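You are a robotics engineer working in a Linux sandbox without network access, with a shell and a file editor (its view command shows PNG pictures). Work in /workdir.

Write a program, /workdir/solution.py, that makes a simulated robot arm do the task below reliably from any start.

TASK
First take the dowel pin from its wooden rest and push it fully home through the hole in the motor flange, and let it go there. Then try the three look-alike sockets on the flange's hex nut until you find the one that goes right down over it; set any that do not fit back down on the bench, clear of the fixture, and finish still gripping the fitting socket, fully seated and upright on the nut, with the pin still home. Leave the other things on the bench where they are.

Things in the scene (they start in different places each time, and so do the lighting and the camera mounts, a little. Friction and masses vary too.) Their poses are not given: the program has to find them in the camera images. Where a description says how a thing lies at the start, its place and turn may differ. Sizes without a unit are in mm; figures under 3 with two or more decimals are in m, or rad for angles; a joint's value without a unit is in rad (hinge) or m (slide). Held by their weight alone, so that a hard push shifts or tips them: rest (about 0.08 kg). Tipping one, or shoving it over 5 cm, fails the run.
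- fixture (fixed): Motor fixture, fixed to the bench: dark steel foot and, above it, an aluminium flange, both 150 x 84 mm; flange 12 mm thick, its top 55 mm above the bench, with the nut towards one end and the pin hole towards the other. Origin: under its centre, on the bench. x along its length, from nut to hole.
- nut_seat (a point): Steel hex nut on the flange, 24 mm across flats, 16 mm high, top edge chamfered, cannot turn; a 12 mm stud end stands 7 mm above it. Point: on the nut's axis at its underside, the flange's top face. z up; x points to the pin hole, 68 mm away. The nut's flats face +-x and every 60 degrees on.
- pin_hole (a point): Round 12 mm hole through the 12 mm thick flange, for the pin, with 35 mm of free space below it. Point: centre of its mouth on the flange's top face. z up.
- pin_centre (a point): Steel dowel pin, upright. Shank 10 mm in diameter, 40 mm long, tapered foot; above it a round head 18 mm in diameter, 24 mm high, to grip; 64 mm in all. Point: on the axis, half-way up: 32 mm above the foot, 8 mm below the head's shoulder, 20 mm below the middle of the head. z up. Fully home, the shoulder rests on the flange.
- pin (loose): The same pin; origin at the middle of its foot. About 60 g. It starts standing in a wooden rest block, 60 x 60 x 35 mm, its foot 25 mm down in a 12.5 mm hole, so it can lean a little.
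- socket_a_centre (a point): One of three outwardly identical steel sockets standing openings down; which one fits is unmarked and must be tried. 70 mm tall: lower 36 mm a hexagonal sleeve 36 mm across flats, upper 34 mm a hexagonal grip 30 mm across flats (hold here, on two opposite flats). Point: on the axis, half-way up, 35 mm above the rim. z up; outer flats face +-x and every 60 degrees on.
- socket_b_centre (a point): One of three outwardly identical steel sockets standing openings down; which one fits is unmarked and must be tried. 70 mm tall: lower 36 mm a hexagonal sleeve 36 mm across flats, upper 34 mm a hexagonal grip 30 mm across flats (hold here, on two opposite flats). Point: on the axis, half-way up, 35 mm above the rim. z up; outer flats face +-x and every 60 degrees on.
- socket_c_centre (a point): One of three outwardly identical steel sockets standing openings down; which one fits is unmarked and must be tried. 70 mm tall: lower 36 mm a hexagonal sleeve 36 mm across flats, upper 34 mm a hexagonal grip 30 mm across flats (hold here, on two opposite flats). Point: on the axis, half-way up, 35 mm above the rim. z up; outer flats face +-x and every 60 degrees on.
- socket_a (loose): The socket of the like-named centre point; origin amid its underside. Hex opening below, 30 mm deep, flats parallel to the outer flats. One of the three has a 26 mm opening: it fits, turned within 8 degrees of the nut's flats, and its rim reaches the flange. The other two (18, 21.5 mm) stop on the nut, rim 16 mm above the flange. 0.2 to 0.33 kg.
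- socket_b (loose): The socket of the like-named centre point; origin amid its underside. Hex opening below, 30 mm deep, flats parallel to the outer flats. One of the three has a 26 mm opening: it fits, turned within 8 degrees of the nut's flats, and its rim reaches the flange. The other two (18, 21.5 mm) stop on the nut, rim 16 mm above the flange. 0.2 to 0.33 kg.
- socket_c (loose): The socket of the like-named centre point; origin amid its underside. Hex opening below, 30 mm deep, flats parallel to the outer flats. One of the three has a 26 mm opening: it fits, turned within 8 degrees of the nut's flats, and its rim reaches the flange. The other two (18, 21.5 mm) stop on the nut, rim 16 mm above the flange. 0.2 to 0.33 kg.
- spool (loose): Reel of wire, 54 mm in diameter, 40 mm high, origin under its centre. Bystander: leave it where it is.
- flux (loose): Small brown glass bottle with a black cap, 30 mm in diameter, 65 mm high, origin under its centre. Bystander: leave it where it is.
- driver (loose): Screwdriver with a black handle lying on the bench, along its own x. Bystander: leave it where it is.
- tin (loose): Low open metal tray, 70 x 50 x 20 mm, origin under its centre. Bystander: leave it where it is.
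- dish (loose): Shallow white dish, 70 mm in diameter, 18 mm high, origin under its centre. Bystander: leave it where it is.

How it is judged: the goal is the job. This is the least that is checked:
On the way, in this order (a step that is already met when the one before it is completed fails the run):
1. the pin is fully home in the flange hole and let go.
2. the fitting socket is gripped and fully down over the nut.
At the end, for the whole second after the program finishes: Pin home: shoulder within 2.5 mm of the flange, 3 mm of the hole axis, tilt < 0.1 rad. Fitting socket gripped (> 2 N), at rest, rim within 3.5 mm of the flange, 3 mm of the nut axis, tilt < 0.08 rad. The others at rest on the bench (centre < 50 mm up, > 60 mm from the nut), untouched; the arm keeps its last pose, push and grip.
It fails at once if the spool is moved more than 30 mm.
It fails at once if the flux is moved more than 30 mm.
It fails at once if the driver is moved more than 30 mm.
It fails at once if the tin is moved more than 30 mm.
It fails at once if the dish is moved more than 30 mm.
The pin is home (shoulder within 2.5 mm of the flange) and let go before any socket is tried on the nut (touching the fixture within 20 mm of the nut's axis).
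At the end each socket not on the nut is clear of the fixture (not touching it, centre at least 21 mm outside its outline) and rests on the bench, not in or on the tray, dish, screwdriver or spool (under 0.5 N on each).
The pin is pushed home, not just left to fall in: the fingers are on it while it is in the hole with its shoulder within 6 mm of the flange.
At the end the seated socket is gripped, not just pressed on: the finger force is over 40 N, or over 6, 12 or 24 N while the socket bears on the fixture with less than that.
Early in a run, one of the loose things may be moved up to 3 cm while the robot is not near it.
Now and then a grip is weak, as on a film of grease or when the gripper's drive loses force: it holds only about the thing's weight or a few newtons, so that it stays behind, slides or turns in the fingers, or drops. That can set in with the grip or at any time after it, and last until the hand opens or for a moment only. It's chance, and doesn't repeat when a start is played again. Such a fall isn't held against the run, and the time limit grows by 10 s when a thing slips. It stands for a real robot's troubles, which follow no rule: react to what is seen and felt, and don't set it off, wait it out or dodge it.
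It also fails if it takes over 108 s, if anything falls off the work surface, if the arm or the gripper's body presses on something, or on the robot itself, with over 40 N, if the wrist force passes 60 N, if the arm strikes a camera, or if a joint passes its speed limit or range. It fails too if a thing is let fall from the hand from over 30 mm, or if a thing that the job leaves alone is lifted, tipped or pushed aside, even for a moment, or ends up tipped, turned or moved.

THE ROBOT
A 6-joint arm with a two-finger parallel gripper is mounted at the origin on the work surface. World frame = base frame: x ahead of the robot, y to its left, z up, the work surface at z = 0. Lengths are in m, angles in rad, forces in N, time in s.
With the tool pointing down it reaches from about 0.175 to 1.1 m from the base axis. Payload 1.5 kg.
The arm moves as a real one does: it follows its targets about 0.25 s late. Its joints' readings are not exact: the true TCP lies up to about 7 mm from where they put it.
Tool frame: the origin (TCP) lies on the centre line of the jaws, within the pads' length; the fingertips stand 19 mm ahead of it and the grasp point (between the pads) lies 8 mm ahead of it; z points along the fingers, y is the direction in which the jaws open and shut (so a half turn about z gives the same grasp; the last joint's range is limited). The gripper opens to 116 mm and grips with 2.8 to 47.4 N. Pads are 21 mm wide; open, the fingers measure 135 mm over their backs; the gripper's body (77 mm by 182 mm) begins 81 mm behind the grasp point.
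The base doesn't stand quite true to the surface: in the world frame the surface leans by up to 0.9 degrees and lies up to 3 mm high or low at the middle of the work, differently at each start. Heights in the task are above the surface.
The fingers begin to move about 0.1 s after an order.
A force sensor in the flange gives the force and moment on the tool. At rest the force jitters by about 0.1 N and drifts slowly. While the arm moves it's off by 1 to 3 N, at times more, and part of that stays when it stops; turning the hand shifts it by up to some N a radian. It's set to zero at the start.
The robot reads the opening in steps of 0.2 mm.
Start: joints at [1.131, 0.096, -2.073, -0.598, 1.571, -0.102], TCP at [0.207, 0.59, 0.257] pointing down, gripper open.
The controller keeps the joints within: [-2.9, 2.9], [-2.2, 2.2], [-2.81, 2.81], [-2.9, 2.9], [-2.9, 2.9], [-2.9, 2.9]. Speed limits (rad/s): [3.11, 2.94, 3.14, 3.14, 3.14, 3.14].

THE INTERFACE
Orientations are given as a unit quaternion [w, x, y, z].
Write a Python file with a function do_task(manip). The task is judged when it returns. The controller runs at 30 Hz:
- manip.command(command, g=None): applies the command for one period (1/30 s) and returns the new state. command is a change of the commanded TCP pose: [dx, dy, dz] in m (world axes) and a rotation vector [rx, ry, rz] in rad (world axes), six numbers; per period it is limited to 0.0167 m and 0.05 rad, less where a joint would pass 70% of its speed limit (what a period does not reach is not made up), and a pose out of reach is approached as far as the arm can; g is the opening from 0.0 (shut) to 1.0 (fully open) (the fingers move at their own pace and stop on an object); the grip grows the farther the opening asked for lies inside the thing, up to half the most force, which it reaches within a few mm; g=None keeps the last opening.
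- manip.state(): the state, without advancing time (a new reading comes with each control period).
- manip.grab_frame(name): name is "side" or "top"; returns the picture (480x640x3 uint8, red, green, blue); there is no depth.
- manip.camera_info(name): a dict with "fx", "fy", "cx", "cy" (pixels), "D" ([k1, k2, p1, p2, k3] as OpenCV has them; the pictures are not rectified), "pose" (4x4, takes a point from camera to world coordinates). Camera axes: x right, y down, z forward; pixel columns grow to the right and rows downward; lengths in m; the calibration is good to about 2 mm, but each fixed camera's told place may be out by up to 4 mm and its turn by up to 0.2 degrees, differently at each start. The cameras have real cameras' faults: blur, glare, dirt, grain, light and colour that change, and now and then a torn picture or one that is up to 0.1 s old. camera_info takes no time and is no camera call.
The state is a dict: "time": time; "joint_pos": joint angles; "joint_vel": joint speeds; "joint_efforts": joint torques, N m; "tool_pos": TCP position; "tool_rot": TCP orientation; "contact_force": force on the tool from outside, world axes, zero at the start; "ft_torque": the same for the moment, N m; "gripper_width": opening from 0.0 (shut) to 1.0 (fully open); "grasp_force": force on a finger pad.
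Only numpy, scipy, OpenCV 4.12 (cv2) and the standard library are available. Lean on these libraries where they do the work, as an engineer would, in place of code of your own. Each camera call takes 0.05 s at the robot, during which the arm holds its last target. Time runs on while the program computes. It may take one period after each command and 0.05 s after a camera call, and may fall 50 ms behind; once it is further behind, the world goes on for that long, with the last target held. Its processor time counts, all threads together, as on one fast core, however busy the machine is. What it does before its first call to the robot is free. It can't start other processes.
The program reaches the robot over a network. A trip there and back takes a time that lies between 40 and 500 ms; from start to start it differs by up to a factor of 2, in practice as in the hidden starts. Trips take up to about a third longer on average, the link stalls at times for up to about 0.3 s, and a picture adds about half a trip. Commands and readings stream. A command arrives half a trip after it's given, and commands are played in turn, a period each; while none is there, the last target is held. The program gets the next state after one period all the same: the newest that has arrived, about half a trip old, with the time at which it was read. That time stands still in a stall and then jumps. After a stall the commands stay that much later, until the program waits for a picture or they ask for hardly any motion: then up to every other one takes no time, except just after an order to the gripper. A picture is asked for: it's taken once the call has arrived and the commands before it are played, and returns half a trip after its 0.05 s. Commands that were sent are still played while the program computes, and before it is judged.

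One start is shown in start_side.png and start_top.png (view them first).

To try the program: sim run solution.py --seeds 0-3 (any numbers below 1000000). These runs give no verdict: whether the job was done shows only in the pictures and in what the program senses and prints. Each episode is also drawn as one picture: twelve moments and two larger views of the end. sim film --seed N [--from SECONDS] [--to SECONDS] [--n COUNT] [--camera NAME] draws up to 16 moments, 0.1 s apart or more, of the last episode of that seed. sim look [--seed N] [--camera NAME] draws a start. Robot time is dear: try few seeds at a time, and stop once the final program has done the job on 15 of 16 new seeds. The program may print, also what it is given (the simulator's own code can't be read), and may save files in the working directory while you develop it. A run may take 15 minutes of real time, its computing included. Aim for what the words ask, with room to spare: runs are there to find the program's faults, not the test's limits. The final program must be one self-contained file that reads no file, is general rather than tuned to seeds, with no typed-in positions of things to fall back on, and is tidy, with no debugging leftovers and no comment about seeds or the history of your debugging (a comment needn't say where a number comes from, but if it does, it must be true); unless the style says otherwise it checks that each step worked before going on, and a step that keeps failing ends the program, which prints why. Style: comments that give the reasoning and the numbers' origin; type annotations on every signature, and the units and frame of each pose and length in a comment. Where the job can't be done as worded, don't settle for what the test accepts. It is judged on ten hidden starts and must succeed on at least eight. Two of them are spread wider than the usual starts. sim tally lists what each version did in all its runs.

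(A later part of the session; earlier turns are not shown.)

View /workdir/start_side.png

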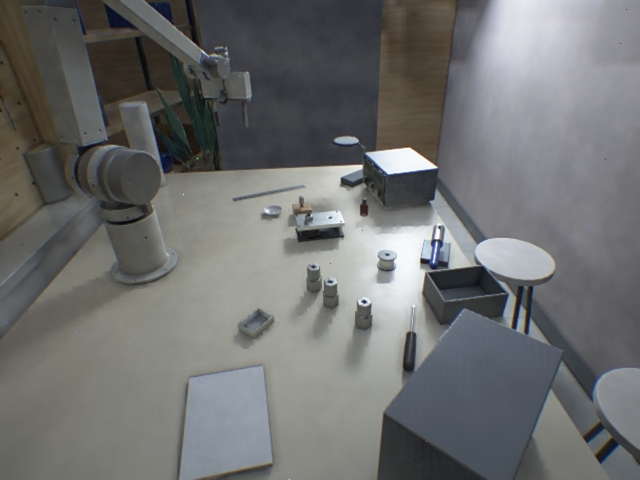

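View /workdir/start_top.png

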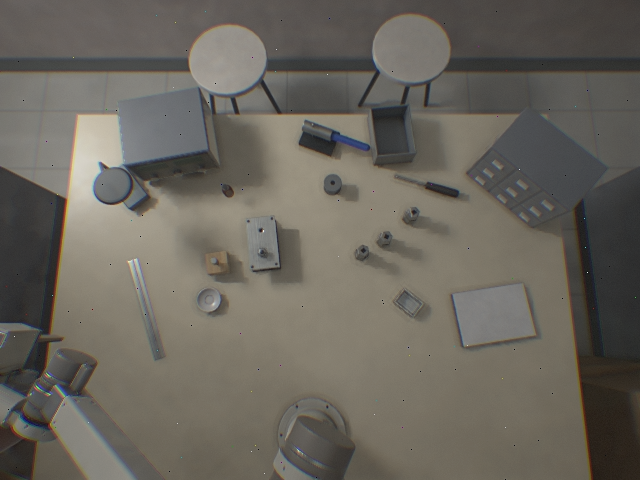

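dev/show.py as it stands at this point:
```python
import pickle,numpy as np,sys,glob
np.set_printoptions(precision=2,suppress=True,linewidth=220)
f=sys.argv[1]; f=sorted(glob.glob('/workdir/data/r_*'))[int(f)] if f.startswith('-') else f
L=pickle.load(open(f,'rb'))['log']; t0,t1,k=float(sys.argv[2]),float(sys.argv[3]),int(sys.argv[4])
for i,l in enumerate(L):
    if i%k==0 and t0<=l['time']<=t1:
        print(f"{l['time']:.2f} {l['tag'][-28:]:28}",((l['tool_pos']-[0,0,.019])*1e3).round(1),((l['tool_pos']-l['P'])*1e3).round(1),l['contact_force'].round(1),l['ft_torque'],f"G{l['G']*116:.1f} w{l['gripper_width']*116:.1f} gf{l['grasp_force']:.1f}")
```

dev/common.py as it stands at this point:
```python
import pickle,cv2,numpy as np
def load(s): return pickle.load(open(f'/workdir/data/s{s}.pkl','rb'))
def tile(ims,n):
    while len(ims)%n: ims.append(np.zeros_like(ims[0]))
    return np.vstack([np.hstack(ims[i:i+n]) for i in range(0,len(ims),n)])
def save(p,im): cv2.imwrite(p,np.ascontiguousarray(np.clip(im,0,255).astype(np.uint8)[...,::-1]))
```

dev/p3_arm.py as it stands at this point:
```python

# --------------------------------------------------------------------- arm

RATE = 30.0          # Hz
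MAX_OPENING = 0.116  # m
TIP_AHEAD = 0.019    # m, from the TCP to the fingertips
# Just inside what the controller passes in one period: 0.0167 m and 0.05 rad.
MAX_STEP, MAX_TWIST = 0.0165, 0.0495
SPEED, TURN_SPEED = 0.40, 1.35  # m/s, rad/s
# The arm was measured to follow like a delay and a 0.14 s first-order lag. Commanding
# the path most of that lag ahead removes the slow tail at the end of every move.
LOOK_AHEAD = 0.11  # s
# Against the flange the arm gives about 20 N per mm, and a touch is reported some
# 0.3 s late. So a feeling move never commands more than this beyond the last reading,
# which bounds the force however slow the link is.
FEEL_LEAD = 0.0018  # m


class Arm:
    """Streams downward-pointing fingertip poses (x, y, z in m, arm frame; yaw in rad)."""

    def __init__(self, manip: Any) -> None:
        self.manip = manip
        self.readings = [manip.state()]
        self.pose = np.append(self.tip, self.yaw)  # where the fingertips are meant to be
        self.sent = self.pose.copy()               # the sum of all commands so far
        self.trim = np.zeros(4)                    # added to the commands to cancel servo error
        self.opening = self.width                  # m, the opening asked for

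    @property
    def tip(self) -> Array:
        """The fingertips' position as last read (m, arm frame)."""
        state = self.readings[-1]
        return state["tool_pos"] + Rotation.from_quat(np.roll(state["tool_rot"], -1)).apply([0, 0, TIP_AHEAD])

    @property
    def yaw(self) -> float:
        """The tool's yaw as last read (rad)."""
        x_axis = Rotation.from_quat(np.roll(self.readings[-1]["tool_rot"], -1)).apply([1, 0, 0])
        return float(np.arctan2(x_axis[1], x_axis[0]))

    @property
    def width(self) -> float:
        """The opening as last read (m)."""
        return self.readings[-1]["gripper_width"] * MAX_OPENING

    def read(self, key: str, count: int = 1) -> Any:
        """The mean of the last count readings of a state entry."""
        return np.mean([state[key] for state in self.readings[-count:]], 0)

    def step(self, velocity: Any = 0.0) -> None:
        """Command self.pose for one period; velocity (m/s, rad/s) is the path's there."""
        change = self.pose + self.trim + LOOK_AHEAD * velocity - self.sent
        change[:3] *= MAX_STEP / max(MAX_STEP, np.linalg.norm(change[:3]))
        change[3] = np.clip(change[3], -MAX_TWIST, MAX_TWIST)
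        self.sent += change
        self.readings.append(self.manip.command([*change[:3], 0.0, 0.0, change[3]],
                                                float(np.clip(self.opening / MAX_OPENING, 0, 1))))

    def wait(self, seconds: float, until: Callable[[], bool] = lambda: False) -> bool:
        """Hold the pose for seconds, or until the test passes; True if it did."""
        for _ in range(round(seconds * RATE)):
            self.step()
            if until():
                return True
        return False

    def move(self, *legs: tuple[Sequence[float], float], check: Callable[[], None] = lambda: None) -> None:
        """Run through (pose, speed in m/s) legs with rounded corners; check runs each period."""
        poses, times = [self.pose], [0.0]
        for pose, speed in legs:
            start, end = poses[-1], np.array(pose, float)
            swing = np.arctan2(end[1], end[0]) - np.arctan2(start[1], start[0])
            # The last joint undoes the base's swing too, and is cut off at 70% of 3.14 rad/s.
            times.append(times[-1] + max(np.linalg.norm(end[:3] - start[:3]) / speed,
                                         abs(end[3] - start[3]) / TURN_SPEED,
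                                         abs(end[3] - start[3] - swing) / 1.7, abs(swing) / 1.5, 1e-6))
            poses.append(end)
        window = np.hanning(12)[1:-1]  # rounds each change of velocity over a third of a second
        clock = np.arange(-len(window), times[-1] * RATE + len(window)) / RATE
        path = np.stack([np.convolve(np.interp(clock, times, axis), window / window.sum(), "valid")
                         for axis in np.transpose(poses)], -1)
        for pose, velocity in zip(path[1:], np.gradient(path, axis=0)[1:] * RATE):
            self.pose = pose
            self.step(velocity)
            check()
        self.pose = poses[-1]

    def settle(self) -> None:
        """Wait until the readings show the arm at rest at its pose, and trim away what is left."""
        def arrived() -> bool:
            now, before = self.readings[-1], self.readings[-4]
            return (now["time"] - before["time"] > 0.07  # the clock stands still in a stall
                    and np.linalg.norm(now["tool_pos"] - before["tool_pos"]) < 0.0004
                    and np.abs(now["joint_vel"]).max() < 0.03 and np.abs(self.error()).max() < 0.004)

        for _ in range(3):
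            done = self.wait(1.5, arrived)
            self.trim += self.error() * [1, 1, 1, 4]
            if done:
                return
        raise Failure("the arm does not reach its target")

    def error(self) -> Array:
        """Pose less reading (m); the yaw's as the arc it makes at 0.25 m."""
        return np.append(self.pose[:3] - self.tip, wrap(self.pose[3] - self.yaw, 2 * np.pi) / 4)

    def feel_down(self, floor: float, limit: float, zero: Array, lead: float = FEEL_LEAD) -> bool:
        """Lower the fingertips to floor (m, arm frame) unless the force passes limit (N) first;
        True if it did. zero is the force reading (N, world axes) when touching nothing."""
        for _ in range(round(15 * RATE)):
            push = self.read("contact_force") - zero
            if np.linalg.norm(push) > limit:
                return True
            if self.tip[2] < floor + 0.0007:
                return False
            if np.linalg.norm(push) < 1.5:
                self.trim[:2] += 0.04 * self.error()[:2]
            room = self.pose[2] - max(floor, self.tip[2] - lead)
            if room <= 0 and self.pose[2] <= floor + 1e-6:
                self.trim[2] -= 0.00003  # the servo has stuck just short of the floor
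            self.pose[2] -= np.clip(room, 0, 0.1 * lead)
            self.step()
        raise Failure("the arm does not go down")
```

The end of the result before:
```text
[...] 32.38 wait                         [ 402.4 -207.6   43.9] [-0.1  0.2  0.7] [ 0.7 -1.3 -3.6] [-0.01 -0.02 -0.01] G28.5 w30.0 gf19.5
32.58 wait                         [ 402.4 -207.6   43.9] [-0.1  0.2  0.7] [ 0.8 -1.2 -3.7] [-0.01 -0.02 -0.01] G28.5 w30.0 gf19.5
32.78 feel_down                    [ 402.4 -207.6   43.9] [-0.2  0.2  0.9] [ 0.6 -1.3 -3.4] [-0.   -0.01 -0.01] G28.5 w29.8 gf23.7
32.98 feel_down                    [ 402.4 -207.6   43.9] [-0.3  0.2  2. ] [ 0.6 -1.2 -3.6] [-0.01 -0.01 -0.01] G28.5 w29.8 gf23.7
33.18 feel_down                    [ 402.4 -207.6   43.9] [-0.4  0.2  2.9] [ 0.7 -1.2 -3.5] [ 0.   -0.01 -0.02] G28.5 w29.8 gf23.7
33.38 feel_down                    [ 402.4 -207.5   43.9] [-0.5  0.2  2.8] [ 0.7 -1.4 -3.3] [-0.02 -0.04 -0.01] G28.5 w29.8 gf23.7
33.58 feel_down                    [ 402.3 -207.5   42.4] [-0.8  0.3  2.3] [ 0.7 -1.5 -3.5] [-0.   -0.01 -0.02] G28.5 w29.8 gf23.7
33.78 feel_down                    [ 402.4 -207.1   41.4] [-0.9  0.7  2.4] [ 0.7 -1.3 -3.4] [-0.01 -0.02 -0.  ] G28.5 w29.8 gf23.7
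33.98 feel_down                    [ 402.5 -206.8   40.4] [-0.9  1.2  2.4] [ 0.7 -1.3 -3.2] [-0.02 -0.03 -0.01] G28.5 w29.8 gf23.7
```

```bash
cd /workdir; python3 dev/show.py -1 34.2 36.5 3 | cut -c1-170;python3 dev/show.py -1 45 45.2 3 | cut -c1-170; python3 dev/show.py -1 22.7 23.3 1 | cut -c1-170; python3 - <<'E'
import pickle,glob,numpy as np
from scipy import signal,optimize
np.set_printoptions(precision=3,suppress=True,linewidth=200)
L=pickle.load(open(sorted(glob.glob('data/r_*'))[-1],'rb'))['log']
q=np.array([l['joint_pos'] for l in L]);t=np.array([l['time'] for l in L])
for i in range(len(L)):
    if 18.8<t[i]<22.4 and i%4==0: print(round(t[i],2),q[i],'pitch',round(np.degrees(q[i,1]-q[i,2]+q[i,3]-np.pi/2),2))
E
```

```text
34.28 feel_down                    [ 403.6 -207.5   39.3] [0.2 0.6 2.6] [ 0.7 -1.3 -3.2] [-0.02 -0.01 -0.02] G28.5 w29.8 gf23.7
34.38 feel_down                    [ 403.6 -207.5   38.7] [0.3 0.6 2.6] [ 0.5 -1.2 -3.2] [-0.01 -0.01 -0.01] G28.5 w29.8 gf23.7
34.48 feel_down                    [ 403.6 -207.5   38.2] [0.4 0.6 2.6] [ 0.8 -1.2 -3.1] [-0.01 -0.02 -0.  ] G28.5 w29.8 gf23.7
34.58 feel_down                    [ 403.8 -207.7   38. ] [0.7 0.4 2.9] [ 0.3 -1.  -0.1] [ 0.14  0.13 -0.02] G28.5 w29.8 gf23.7
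34.68 feel_down                    [ 404.3 -208.    38. ] [1.2 0.1 2.8] [-1.2 -0.2  5.4] [0.37 0.44 0.01] G28.5 w30.0 gf23.7
34.78 feel_down                    [ 404.8 -208.3   38. ] [ 1.6 -0.2  2.8] [-1.8  0.4  9.6] [0.58 0.65 0.01] G28.5 w30.0 gf23.7
34.88 feel_down                    [ 405.2 -208.6   38. ] [ 2.  -0.5  2.9] [-2.3  0.7 12.3] [ 0.68  0.8  -0.  ] G28.5 w30.0 gf23.8
34.98 feel_down                    [ 405.4 -208.8   38. ] [ 2.3 -0.7  2.9] [-2.2  0.7 13.8] [0.75 0.87 0.02] G28.5 w30.0 gf23.8
35.08 feel_down                    [ 405.5 -208.8   38. ] [ 2.4 -0.7  2.9] [-2.9  0.8 14.2] [0.77 0.91 0.  ] G28.5 w30.0 gf23.8
35.18 feel_down                    [ 405.6 -208.9   38. ] [ 2.4 -0.8  2.9] [-2.5  0.9 14.5] [0.79 0.92 0.02] G28.5 w30.0 gf23.8
35.28 feel_down                    [ 405.6 -208.9   38. ] [ 2.4 -0.8  2.9] [-2.8  0.9 14.7] [0.8  0.93 0.01] G28.5 w30.0 gf23.8
35.38 feel_down                    [ 405.6 -208.9   38. ] [ 2.4 -0.8  2.9] [-2.9  0.9 15. ] [0.83 0.97 0.01] G28.5 w30.0 gf23.8
35.48 feel_down                    [ 405.6 -208.9   38. ] [ 2.5 -0.8  2.9] [-3.   1.  15.1] [0.84 0.97 0.01] G28.5 w30.0 gf23.8
35.58 feel_down                    [ 405.6 -208.9   38. ] [ 2.4 -0.8  2.8] [-3.   1.1 15.1] [0.83 1.   0.02] G28.5 w30.0 gf23.8
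35.68 feel_down                    [ 405.6 -208.9   38. ] [ 2.4 -0.8  2.8] [-3.   1.2 15.2] [0.85 0.99 0.01] G28.5 w30.0 gf23.8
35.78 feel_down                    [ 405.6 -208.9   38. ] [ 2.5 -0.8  2.9] [-3.3  1.1 15.3] [0.86 1.   0.01] G28.5 w30.0 gf23.8
35.88 feel_down                    [ 405.6 -208.9   38. ] [ 2.5 -0.8  2.9] [-3.   0.9 15.2] [0.85 1.   0.01] G28.5 w30.0 gf23.8
35.98 feel_down                    [ 405.6 -208.9   38. ] [ 2.4 -0.8  2.9] [-2.8  1.2 15.4] [0.84 0.99 0.01] G28.5 w30.0 gf23.8
36.08 feel_down                    [ 405.6 -208.9   38. ] [ 2.5 -0.8  2.9] [-2.9  0.9 15.2] [0.84 0.99 0.01] G28.5 w30.0 gf23.8
36.17 feel_down                    [ 405.6 -208.9   38. ] [ 2.5 -0.8  2.9] [-2.9  1.1 15.4] [0.85 0.99 0.02] G28.5 w30.0 gf23.8
36.27 feel_down                    [ 405.6 -208.9   38. ] [ 2.5 -0.8  2.9] [-2.8  1.1 15.4] [0.86 1.01 0.02] G28.5 w30.0 gf23.8
36.38 feel_down                    [ 405.6 -208.9   38. ] [ 2.4 -0.8  2.8] [-2.8  1.1 15.3] [0.85 1.   0.01] G28.5 w30.0 gf23.8
36.48 feel_down                    [ 405.6 -208.9   38. ] [ 2.5 -0.8  2.9] [-3.2  1.2 15.3] [0.86 0.99 0.01] G28.5 w30.0 gf23.8
45.08 feel_down                    [ 405.6 -208.9   38. ] [ 2.4 -0.8  2.9] [-3.   0.9 15.4] [0.85 1.01 0.02] G28.5 w30.0 gf23.8
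45.17 feel_down                    [ 405.6 -208.9   38. ] [ 2.4 -0.8  2.9] [-3.2  1.1 15.4] [0.85 1.   0.01] G28.5 w30.0 gf23.8
22.72 wait                         [ 402.9 -207.3   38.1] [0.4 0.5 0.9] [-0.4  0.3  0. ] [0.02 0.01 0.01] G26.0 w52.1 gf0.0
22.73 wait                         [ 402.9 -207.3   38.1] [0.3 0.5 0.9] [-0.6  0.3 -0. ] [0.02 0.01 0.  ] G26.0 w52.1 gf0.0
22.78 wait                         [ 402.9 -207.3   38.1] [0.3 0.4 0.9] [-0.4  0.2  0. ] [0.01 0.02 0.  ] G26.0 w52.1 gf0.0
22.82 wait                         [ 402.9 -207.4   38.1] [0.3 0.4 0.9] [-0.6  0.3 -0.2] [0.01 0.01 0.  ] G26.0 w51.5 gf0.0
22.85 wait                         [ 402.9 -207.4   38.1] [0.3 0.4 0.9] [-0.4  0.5  0.1] [0.01 0.01 0.  ] G26.0 w49.2 gf0.0
22.88 wait                         [ 402.9 -207.4   38.1] [0.3 0.4 0.9] [-0.7  0.3 -0.1] [0.02 0.02 0.01] G26.0 w45.8 gf0.0
22.92 wait                         [ 402.9 -207.4   38.1] [0.3 0.4 0.9] [-0.5  0.3  0. ] [ 0.01  0.01 -0.01] G26.0 w42.0 gf0.0
22.95 wait                         [ 402.9 -207.4   38.1] [0.3 0.4 0.9] [-0.5  0.3  0.1] [0.02 0.02 0.01] G26.0 w37.8 gf0.0
22.98 wait                         [ 402.8 -207.4   38.1] [0.3 0.4 0.9] [-0.4  0.5  0.1] [0.01 0.01 0.02] G26.0 w34.6 gf0.0
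23.01 wait                         [ 402.9 -207.4   38.1] [0.3 0.4 0.9] [-0.8  0.   0.2] [-0.02  0.06  0.  ] G26.0 w32.7 gf23.7
23.05 wait                         [ 402.9 -207.4   38.1] [0.3 0.4 0.9] [-0.9  0.1  0. ] [0.01 0.06 0.02] G26.0 w32.7 gf23.7
23.08 wait                         [ 402.9 -207.4   38.1] [0.3 0.4 0.9] [-0.7  0.2  0.3] [-0.    0.06  0.03] G26.0 w32.7 gf23.7
23.11 wait                         [ 402.9 -207.4   38.1] [0.3 0.4 0.9] [-0.8  0.2  0.3] [0.   0.06 0.01] G26.0 w32.7 gf23.7
23.15 wait                         [ 402.9 -207.4   38.1] [0.3 0.4 0.9] [-0.8  0.3  0.1] [0.01 0.07 0.01] G26.0 w32.7 gf23.7
23.18 wait                         [ 402.9 -207.4   38.1] [0.3 0.4 0.9] [-1.1  0.2  0.2] [0.02 0.07 0.01] G26.0 w32.7 gf23.7
23.22 wait                         [ 402.9 -207.4   38.1] [0.3 0.4 0.9] [-0.7  0.2  0.3] [0.01 0.06 0.02] G26.0 w32.7 gf23.7
23.25 wait                         [ 402.9 -207.4   38.1] [0.3 0.4 0.9] [-1.   0.3  0.4] [0.02 0.07 0.  ] G26.0 w32.7 gf23.7
23.28 wait                         [ 402.9 -207.4   38.1] [0.3 0.4 0.9] [-0.7  0.3  0.4] [0.02 0.07 0.01] G26.0 w32.7 gf23.7
18.92 [-0.086  0.244 -2.476 -1.148  1.569  0.359] pitch 0.1
19.04 [-0.086  0.241 -2.476 -1.141  1.57   0.359] pitch 0.28
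19.18 [-0.086  0.205 -2.475 -1.099  1.57   0.359] pitch 0.52
19.32 [-0.086  0.135 -2.469 -1.03   1.57   0.344] pitch 0.16
19.45 [-0.098  0.083 -2.468 -0.987  1.57   0.247] pitch -0.39
19.58 [-0.13   0.061 -2.471 -0.975  1.57   0.083] pitch -0.78
19.71 [-0.171  0.046 -2.485 -0.971  1.57  -0.128] pitch -0.6
19.84 [-0.214  0.034 -2.497 -0.97   1.57  -0.349] pitch -0.53
19.98 [-0.261  0.023 -2.508 -0.97   1.57  -0.587] pitch -0.53
20.12 [-0.305  0.015 -2.517 -0.97   1.57  -0.812] pitch -0.52
20.24 [-0.348  0.009 -2.523 -0.97   1.57  -1.023] pitch -0.51
20.38 [-0.396  0.003 -2.528 -0.97   1.57  -1.263] pitch -0.51
20.51 [-0.439  0.001 -2.531 -0.97   1.57  -1.474] pitch -0.51
20.65 [-0.487 -0.    -2.532 -0.97   1.57  -1.713] pitch -0.51
20.78 [-0.532 -0.    -2.532 -0.97   1.57  -1.938] pitch -0.51
20.92 [-0.573  0.002 -2.532 -0.97   1.57  -2.141] pitch -0.4
21.05 [-0.598  0.03  -2.532 -1.003  1.57  -2.255] pitch -0.69
21.18 [-0.605  0.086 -2.535 -1.063  1.57  -2.293] pitch -0.71
21.32 [-0.606  0.152 -2.539 -1.13   1.57  -2.305] pitch -0.53
21.45 [-0.607  0.209 -2.541 -1.184  1.57  -2.309] pitch -0.29
21.58 [-0.608  0.234 -2.544 -1.211  1.57  -2.312] pitch -0.21
21.72 [-0.611  0.24  -2.548 -1.221  1.571 -2.313] pitch -0.2
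21.85 [-0.613  0.243 -2.55  -1.224  1.571 -2.313] pitch -0.16
21.98 [-0.614  0.245 -2.55  -1.226  1.571 -2.314] pitch -0.08
22.12 [-0.614  0.246 -2.551 -1.226  1.571 -2.314] pitch -0.03
22.25 [-0.614  0.246 -2.551 -1.227  1.571 -2.314] pitch -0.01
22.38 [-0.614  0.247 -2.551 -1.227  1.571 -2.314] pitch -0.0
```

```bash
cd /workdir/dev; python3 - <<'E'
from common import *
np.set_printoptions(precision=2,suppress=True,linewidth=200)
for s in (0,1,2,3,4,5):
    d=load(s); print(s,[d['st'][i]['tool_pos']*1e3 for i in(0,1,2,6,-1)], d['st'][0]['tool_rot']*1e3)
E
```

```text
0 [array([206.97, 589.26, 256.68]), array([206.96, 589.27, 256.68]), array([206.97, 589.26, 256.68]), array([206.97, 589.26, 256.68]), array([206.96, 589.26, 256.68])] [  0.38 815.91 578.18  -0.69]
1 [array([206.96, 589.26, 256.68]), array([206.96, 589.26, 256.68]), array([206.96, 589.26, 256.68]), array([206.96, 589.26, 256.68]), array([206.96, 589.26, 256.69])] [  0.38 815.91 578.19  -0.69]
2 [array([206.97, 589.27, 256.68]), array([206.97, 589.26, 256.68]), array([206.97, 589.26, 256.68]), array([206.97, 589.26, 256.68]), array([206.97, 589.26, 256.68])] [  0.39 815.91 578.18  -0.69]
3 [array([206.97, 589.26, 256.68]), array([206.97, 589.26, 256.68]), array([206.97, 589.26, 256.68]), array([206.97, 589.27, 256.68]), array([206.97, 589.26, 256.68])] [  0.39 815.91 578.18  -0.69]
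4 [array([206.96, 589.27, 256.69]), array([206.96, 589.27, 256.69]), array([206.96, 589.26, 256.68]), array([206.96, 589.27, 256.69]), array([206.96, 589.27, 256.69])] [  0.38 815.91 578.19  -0.69]
5 [array([206.96, 589.27, 256.68]), array([206.97, 589.26, 256.68]), array([206.97, 589.26, 256.68]), array([206.96, 589.26, 256.68]), array([206.97, 589.26, 256.68])] [  0.38 815.91 578.19  -0.69]
```

```bash
cd /workdir/dev; python3 - <<'E'
s=open('p3_arm.py').read()
a=s.index("    def settle(")
s=s[:a]+'''    def settle(self, tolerance: float = 0.002) -> None:
        """Wait until the readings put the fingertips within tolerance (m) of their pose."""
        for _ in range(3):
            if self.wait(1.5, lambda: np.abs(self.error()).max() < tolerance):
                return
            self.trim += self.error() * [1, 1, 1, 4]
        raise Failure("the arm does not reach its target")

    def error(self) -> Array:
        """Pose less reading (m); the yaw's as the arc it makes at 0.25 m."""
        return np.append(self.pose[:3] - self.tip, wrap(self.pose[3] - self.yaw, 2 * np.pi) / 4)

    def feel_down(self, floor: float, limit: float, zero: Array, lead: float,
                  check: Callable[[], None] = lambda: None) -> bool:
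        """Lower the fingertips to floor (m, arm frame) unless the force passes limit (N) first;
        True if it did. zero is the force reading (N, world axes) when touching nothing, and
        lead (m) how far the command may run ahead of the reading."""
        for _ in range(round(20 * RATE)):
            push = np.linalg.norm(self.read("contact_force") - zero)
            if push > limit:
                return True
            if self.tip[2] < floor:
                return False
            if push < 1.5:
                self.trim[:2] += 0.02 * self.error()[:2]
            self.pose[2] -= np.clip(self.pose[2] - self.tip[2] + lead, 0, 0.1 * lead)
            self.step()
            check()
        raise Failure("the arm does not go down")

    def grip(self, size: float) -> float:
        """Close at full force on a thing of about size (m); returns the width reached (m)."""
        # Asking for only a little less lets a lost thing show at once as a narrower opening.
        self.opening = size - 0.005
        self.wait(2.0, lambda: self.width < size - 0.004 or (
            self.read("grasp_force") > 1 and np.ptp([s["gripper_width"] for s in self.readings[-3:]]) < 0.001
            and self.readings[-1]["time"] - self.readings[-3]["time"] > 0.04))
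        return self.width

    def release(self, opening: float) -> None:
        """Open to opening (m) and wait until the fingers are seen to move off."""
        held, self.opening = self.width, opening
        if not self.wait(2.0, lambda: self.width > min(held + 0.002, opening - 0.001)):
            raise Failure("the gripper does not open")

'''
s=s.replace('''# Against the flange the arm gives about 20 N per mm, and a touch is reported some
# 0.3 s late. So a feeling move never commands more than this beyond the last reading,
# which bounds the force however slow the link is.
FEEL_LEAD = 0.0018  # m
''','''# Fingertips on the flange were measured at about 20 N per mm, a held thing at half that,
# and a touch is reported some 0.3 s late. So a feeling move never commands more than
# this (m) beyond the last reading, which bounds the force however slow the link is.
BARE_LEAD, HELD_LEAD, JAW_LEAD = 0.0018, 0.0024, 0.0028
''')
open('p3_arm.py','w').write(s)
E
cat > p4_job.py <<'E'

# --------------------------------------------------------------------- job

# Where the fingertips take hold (m): above the pin's shoulder, and above the socket's rim.
# Both leave room for the bench's lean, some 5 mm between the fixture and the parts.
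PIN_HOLD, SOCKET_HOLD = 0.007, 0.044
# Openings (m) for coming down around a thing whose place is known to a few mm.
PIN_OPENING, SOCKET_OPENING = 0.042, 0.052
# Whatever hangs lowest travels at this height (m): the seated pin is the tallest thing
# in the way, at 79 mm, and rounded corners and sticking joints take the rest.
CLEAR_HEIGHT = 0.097
SOCKET_SCORE = 0.38  # in sample pictures sockets scored 0.44 and up, all else 0.34 at most


class Slipped(Exception):
    """The thing in the hand has been lost, or was never gripped."""


@dataclass
class Socket:
    """A socket's last known place on the bench (seen frame), and whether it has been tried."""
    pose: Pose
    tried: bool = False


class Job:
    """The task's steps and what is known of the scene."""

    def __init__(self, manip: Any) -> None:
        self.manip = manip
        self.camera = Camera(manip.camera_info("top"))
        self.arm = Arm(manip)
        self.offset = np.zeros(3)  # arm frame less seen frame (m), felt at the nut
        self.sockets: list[Socket] = []
        self.fixture = self.locate_fixture()  # seen frame
        self.nut = self.fixture.xy + NUT_X * heading(self.fixture.yaw)  # m, seen frame
        self.hole = self.nut + NUT_TO_HOLE * heading(self.fixture.yaw)  # m, seen frame

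    def run(self) -> None:
        """Do the whole job, or raise Failure."""
        self.feel_fixture()
        self.home_pin()
        self.seat_socket()

    def say(self, message: str) -> None:
        """Report progress."""
        print(f"{self.arm.read('time'):5.1f} s  {message}")

    # ---- looking

    def picture(self, frames: int = 2) -> Array:
        """A cleaned picture from the top camera."""
        return merge_frames([self.manip.grab_frame("top") for _ in range(frames)])

    def locate_fixture(self) -> Pose:
        """Find the fixture (seen frame), and the sockets with it, while the arm is out of view."""
        for frames in (2, 4, 6):
            picture = self.picture(frames)
            fixture = find_fixture(self.camera, picture)
            if fixture is not None:
                self.fixture = fixture
                self.update_sockets(picture)
                return fixture
        raise Failure("the fixture is not to be seen")

    def update_sockets(self, picture: Array) -> list[Socket]:
        """Bring the sockets' poses up to date; returns those that the picture shows."""
        places, scores = socket_candidates(self.camera, picture)
        places = places[(scores > SOCKET_SCORE) & (outside_flange(self.fixture, places) > 0.005)][:3]
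        seen = []
        # Nearest first, so that a socket that was moved can't take its neighbour's name.
        pairs = sorted((np.linalg.norm(xy - socket.pose.xy), i, j)
                       for i, xy in enumerate(places) for j, socket in enumerate(self.sockets))
        unclaimed = set(range(len(places)))
        for distance, i, j in pairs:
            socket = self.sockets[j]
            if i in unclaimed and distance < 0.045 and not any(socket is other for other in seen):
                unclaimed.remove(i)
                seen.append(socket)
                if distance > 0.0025:
                    self.say(f"socket moved {distance*1e3:.1f}")
                    socket.pose = fit_socket(self.camera, picture, places[i])
        for i in sorted(unclaimed)[:3 - len(self.sockets)]:
            self.sockets.append(Socket(fit_socket(self.camera, picture, places[i])))
            seen.append(self.sockets[-1])
        return seen

    def stand_back(self, xy: Array) -> None:
        """Swing the empty hand aside, so that the top camera sees the bench at xy (m, seen frame)."""
        bearing = np.arctan2(xy[1], xy[0])
        bearing += 0.6 * np.sign(np.arctan2(*self.arm.pose[1::-1]) - bearing)
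        self.travel(0.45 * heading(bearing), CLEAR_HEIGHT, self.nearest_yaw(bearing + np.pi / 2, np.pi))
        self.arm.settle(0.01)

    # ---- moving

    def goal(self, xy: Array, height: float, yaw: float) -> Array:
        """The arm pose (arm frame) for fingertips at xy and height (m, seen frame) and yaw (rad)."""
        return np.append(np.append(xy, height) + self.offset, yaw)

    def nearest_yaw(self, yaw: float, period: float) -> float:
        """The yaw (rad) equal to the given one modulo period that takes the least turning,
        leaning towards the middle of the last joint's range."""
        near = np.clip(self.arm.pose[3], -1.0, 1.0)
        return near + wrap(yaw - near, period)

    def travel(self, xy: Array, height: float, yaw: float, hang: float = 0.0,
               check: Callable[[], None] = lambda: None) -> None:
        """Go up, across and down to xy and height (m, seen frame) and yaw (rad), with a
        thing hanging hang (m) below the fingertips."""
        end = self.goal(xy, height, yaw)
        cruise = max(CLEAR_HEIGHT + hang + self.offset[2], end[2])
        start = self.arm.pose
        self.arm.move(([*start[:2], max(cruise, start[2]), start[3]], 0.15),
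                      ([*end[:2], cruise, yaw], SPEED), (end, 0.12), check=check)

    def rotate(self, yaw: float) -> None:
        """Turn the hand on the spot to yaw (rad)."""
        self.arm.move(([*self.arm.pose[:3], yaw], SPEED))

    def holding(self, size: float) -> Callable[[], None]:
        """A check that raises Slipped once a thing of size (m) is no longer between the fingers."""
        def check() -> None:
            if self.arm.width < size - 0.002:
                raise Slipped
        return check

    # ---- the fixture

    def feel_fixture(self) -> None:
        """Find self.offset: touch the flange, then close the jaws on two pairs of the nut's flats."""
        arm = self.arm
        # The jaws end up along the fixture, where the hand hides least from the camera.
        last = self.nearest_yaw(self.fixture.yaw + np.pi / 2, np.pi)
        arm.opening = 0.056
        # The stated errors of arm, bench and lean add up to 12 mm in height.
        arm.move((self.goal(self.nut, 0.11, last - SIXTH), SPEED),
                 (self.goal(self.nut, FLANGE_TOP + 0.012, last - SIXTH), 0.12))
        arm.settle()
        arm.wait(0.5)
        arm.trim[:3] += arm.error()[:3]
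        if not arm.feel_down(FLANGE_TOP - 0.015, 2.5, arm.read("contact_force", 5), BARE_LEAD):
            raise Failure("the fingers find no flange where the camera puts it")
        self.offset[2] = arm.tip[2] - FLANGE_TOP
        arm.pose[2] = arm.tip[2] + 0.005
        if not arm.wait(2.0, lambda: arm.read("grasp_force") == 0 and arm.error()[2] < 0.0048):
            raise Failure("the fingers do not come off the flange")
        normals, distances = [], []
        for yaw in (last - SIXTH, last):
            if normals:
                arm.move(([*arm.pose[:2] + normals[0] * (distances[0] - normals[0] @ arm.pose[:2]),
                           arm.pose[2], yaw], SPEED))
            normals.append(heading(yaw + np.pi / 2))
            distances.append(self.feel_nut(normals[-1]))
        self.offset[:2] = np.linalg.solve(normals, distances) - self.nut
        self.say(f"nut felt {np.round(1000 * self.offset, 1)} mm from where it was seen")

    def feel_nut(self, normal: Array) -> float:
        """Close the jaws along normal (unit, world axes) until one touches the nut; returns
        the nut's position along normal (m, arm frame)."""
        arm = self.arm
        arm.opening = NUT_FLATS + 0.022
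        for _ in range(round(10 * RATE)):
            arm.step()
            if arm.read("grasp_force") > 0.7:
                break
            if arm.width < NUT_FLATS - 0.002:
                raise Failure("the fingers find no nut where the camera puts it")
            arm.opening = min(arm.opening, max(arm.opening - 0.11 * JAW_LEAD, arm.width - JAW_LEAD))
        # The nut pushes the finger that touches it towards the side on which it stands.
        before = np.mean([state["contact_force"] for state in arm.readings[-7:-2]], 0)
        side = np.sign((arm.read("contact_force") - before)[:2] @ normal)
        distance = arm.tip[:2] @ normal + side * max(arm.width - NUT_FLATS, 0) / 2
        arm.opening = 0.056
        return distance

    # ---- the pin

    def home_pin(self) -> None:
        """Bring the pin from its rest, push it home and let it go."""
        for _ in range(4):
            try:
                self.take_pin(self.locate_pin())
                self.insert_pin()
                return
            except Slipped:
                self.say("the pin slipped")
                self.arm.release(PIN_OPENING)
        raise Failure("the pin keeps slipping")

    def locate_pin(self) -> Array:
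        """The head (m, seen frame) of the pin in its rest, looked for afresh."""
        pin = find_pin(self.camera, self.picture())
        if pin is None:
            self.travel(self.nut - [0.05, 0.25], CLEAR_HEIGHT, self.arm.pose[3])
            pin = find_pin(self.camera, self.picture(3))
        if pin is None:
            raise Failure("the pin is not to be seen in its rest")
        return pin

    def take_pin(self, head: Array) -> None:
        """Grip the pin's head (m, seen frame) and draw the pin out of its rest."""
        arm = self.arm
        arm.opening = PIN_OPENING
        first = arm.pose[3]
        height = PIN_FOOT_AT_REST + PIN_SHANK + PIN_HOLD
        self.travel(head, height, first)
        # The arm now hides none of the sockets, and has a moment to settle.
        self.update_sockets(self.picture())
        arm.settle(0.0012)
        # Jaws centre and right a thing only in the direction they close, so grip both ways.
        for yaw in (first, first - np.pi / 2 * np.sign(first)):
            if yaw != first:
                arm.release(PIN_HEAD + 0.014)
                self.rotate(yaw)
            width = arm.grip(PIN_HEAD)
            self.say(f"pin width {width*1e3:.1f} {arm.error()*1e3}")
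            if abs(width - PIN_HEAD) > 0.002:
                raise Slipped
        # Slowly, so that the light rest is not dragged along.
        arm.move((arm.pose + [0, 0, 0.030, 0], 0.06), check=self.holding(PIN_HEAD))

    def insert_pin(self) -> None:
        """Carry the held pin to the hole, push it down until its shoulder stops it, and let go."""
        arm, check = self.arm, self.holding(PIN_HEAD)
        flange = FLANGE_TOP + self.offset[2]
        hang = PIN_SHANK + PIN_HOLD
        self.travel(self.hole, FLANGE_TOP + hang + 0.007, arm.pose[3], hang, check)
        arm.settle()
        hit = arm.feel_down(flange + 0.0015, 10.0, arm.read("contact_force", 4), HELD_LEAD, check)
        self.say(f"pin stopped {hit} at {1e3*(arm.tip[2]-flange):.1f}")
        if arm.tip[2] - flange > 0.025:
            raise Failure("pin missed")
        arm.pose[2] = arm.tip[2]
        arm.release(PIN_OPENING)

    # ---- the sockets

    def seat_socket(self) -> None:
        """Try the sockets in turn, and stop holding the one that goes down over the nut."""
        arm = self.arm
        self.update_sockets(self.picture())
        for _ in range(6):
            untried = [socket for socket in self.sockets if not socket.tried]
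            if not untried:
                break
            socket = min(untried, key=lambda s: np.linalg.norm(s.pose.xy + self.offset[:2] - arm.pose[:2]))
            try:
                self.take_socket(socket)
                home = arm.pose.copy()
                if self.try_socket():
                    self.say("the fitting socket is seated")
                    return
                socket.tried = True
                self.put_back(socket, home)
            except Slipped:
                self.say("the socket slipped")
                arm.release(SOCKET_OPENING)
                self.stand_back(socket.pose.xy)
                self.update_sockets(self.picture())
        raise Failure("no socket goes down over the nut")

    def take_socket(self, socket: Socket) -> None:
        """Grip a socket on two flats, centred in the hand."""
        arm = self.arm
        flats = self.nearest_yaw(socket.pose.yaw + np.pi / 2, SIXTH)
        side = 1 if arm.pose[3] > flats else -1
        flats -= side * SIXTH
        yaw = flats + side * np.radians(79)
        arm.opening = SOCKET_OPENING
        self.travel(socket.pose.xy, SOCKET_HOLD, yaw)
        arm.settle(0.0012)
        for attempt in range(4):
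            width = arm.grip(SOCKET_FLATS)
            skew = np.pi / 6 - np.arccos(min((width + 0.00015) / SOCKET_FLATS * np.cos(np.pi / 6), 1))
            self.say(f"socket width {width*1e3:.1f} skew {np.degrees(skew):.1f} {arm.error()*1e3}")
            if not SOCKET_FLATS - 0.002 < width < 0.0355:
                raise Slipped
            if attempt and skew < np.radians(2):
                return
            yaw -= side * (skew + SIXTH * (attempt == 0))
            side = -side if attempt else side
            arm.release(0.044)
            self.rotate(yaw)
        raise Failure("the jaws do not settle on the socket's flats")

    def try_socket(self) -> bool:
        """Lower the held socket onto the nut; True if it goes right down."""
        arm, check = self.arm, self.holding(SOCKET_FLATS)
        flange = FLANGE_TOP + self.offset[2]
        yaw = self.nearest_yaw(self.fixture.yaw + np.pi / 2, SIXTH)
        self.travel(self.nut, FLANGE_TOP + STUD_HEIGHT + SOCKET_HOLD + 0.002, yaw, SOCKET_HOLD, check)
        arm.settle()
        zero = arm.read("contact_force", 4)
        arm.feel_down(flange + 0.030, 10.0, zero, HELD_LEAD, check)
        height = arm.tip[2] - flange
        self.say(f"socket stopped at {height*1e3:.1f} {arm.read('contact_force')-zero} {arm.error()*1e3}")
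        arm.pose[2] = arm.tip[2] - 0.0005
        return height < SLEEVE_TOP + NUT_HEIGHT - 0.0015

    def put_back(self, socket: Socket, home: Array) -> None:
        """Stand the held socket where it came from; home is the pose (arm frame) it was taken at."""
        arm, check = self.arm, self.holding(SOCKET_FLATS)
        self.travel(socket.pose.xy, SOCKET_HOLD + 0.005, arm.pose[3], SOCKET_HOLD, check)
        arm.settle(0.003)
        if not arm.feel_down(home[2] - 0.012, 3.0, arm.read("contact_force", 4), HELD_LEAD, check):
            raise Failure("the socket finds no bench")
        self.say(f"put down {1e3*(arm.tip[2]-home[2]):.1f}")
        arm.pose[2] = arm.tip[2]
        arm.release(SOCKET_OPENING)


def do_task(manip: Any) -> None:
    """Entry point."""
    try:
        Job(manip).run()
    except Failure as failure:
        print(f"Stopped: {failure}")
E
cat > build.sh <<'E'
cd /workdir/dev; cat p1_head.py p2_vision.py p3_arm.py p4_job.py > ../solution.py; (cat ../solution.py; echo "np.set_printoptions(precision=1,suppress=True)"; cat wrap.py) > logged.py
E
sh build.sh; cd ..; sim run dev/logged.py --seeds 0-1
```

```text
seed 0: ran (26.19 s, 0.38 s of it while the program computed)
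  peaks (forces smoothed over 0.04 s; joint_speed as a share of its limit): {'wrist_N': 31.17, 'joint_speed': 0.43}
  printed:
     13.6 s  nut felt [-7.5 -3.  -0.4] mm from where it was seen
     15.9 s  socket moved 16.5
     17.0 s  pin width 17.3 [ 0.3 -0.1 -0.2 -0. ]
     19.2 s  pin width 17.9 [-0.  -0.1 -0.4 -0.8]
     24.8 s  pin stopped True at 45.0
    Stopped: pin missed
seed 1: ran (54.23 s, 0.38 s of it while the program computed)
  peaks (forces smoothed over 0.04 s; joint_speed as a share of its limit): {'wrist_N': 36.8, 'joint_speed': 0.43}
  printed:
     12.4 s  nut felt [ 1.3 -9.9 -3.9] mm from where it was seen
     14.4 s  socket moved 20.2
     15.6 s  pin width 17.5 [-0.1 -0.2  0.3 -0. ]
     17.8 s  pin width 17.5 [-0.1 -0.2  0.3 -0.8]
     29.4 s  pin stopped False at 1.3
     32.9 s  socket width 32.9 skew 12.4 [-0.3 -0.1 -0.1 -0. ]
     34.9 s  socket width 31.0 skew 3.9 [ 0.1 -0.   0.5 -0.8]
     36.1 s  socket width 30.2 skew 1.2 [ 0.5 -0.2  0.7 -0.2]
     41.3 s  socket stopped at 56.6 [-1.7 -1.8 10.2] [-0.4 -0.2 -2.3  0. ]
     44.9 s  put down -0.7
     47.5 s  socket width 32.9 skew 12.4 [0.2 0.  0.1 0. ]
     49.6 s  socket width 31.5 skew 6.2 [ 0.3 -0.1  0.2  0.7]
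     50.8 s  socket width 32.5 skew 10.4 [ 0.4 -0.1  0.4  0.3]
     52.1 s  socket width 30.8 skew 3.2 [ 0.5  0.   0.5 -0.6]
    Stopped: the jaws do not settle on the socket's flats
seed 0 drawn, picture: /workdir/pics/film_33_0.png
seed 1 drawn, picture: /workdir/pics/film_33_1.png
2 run
```

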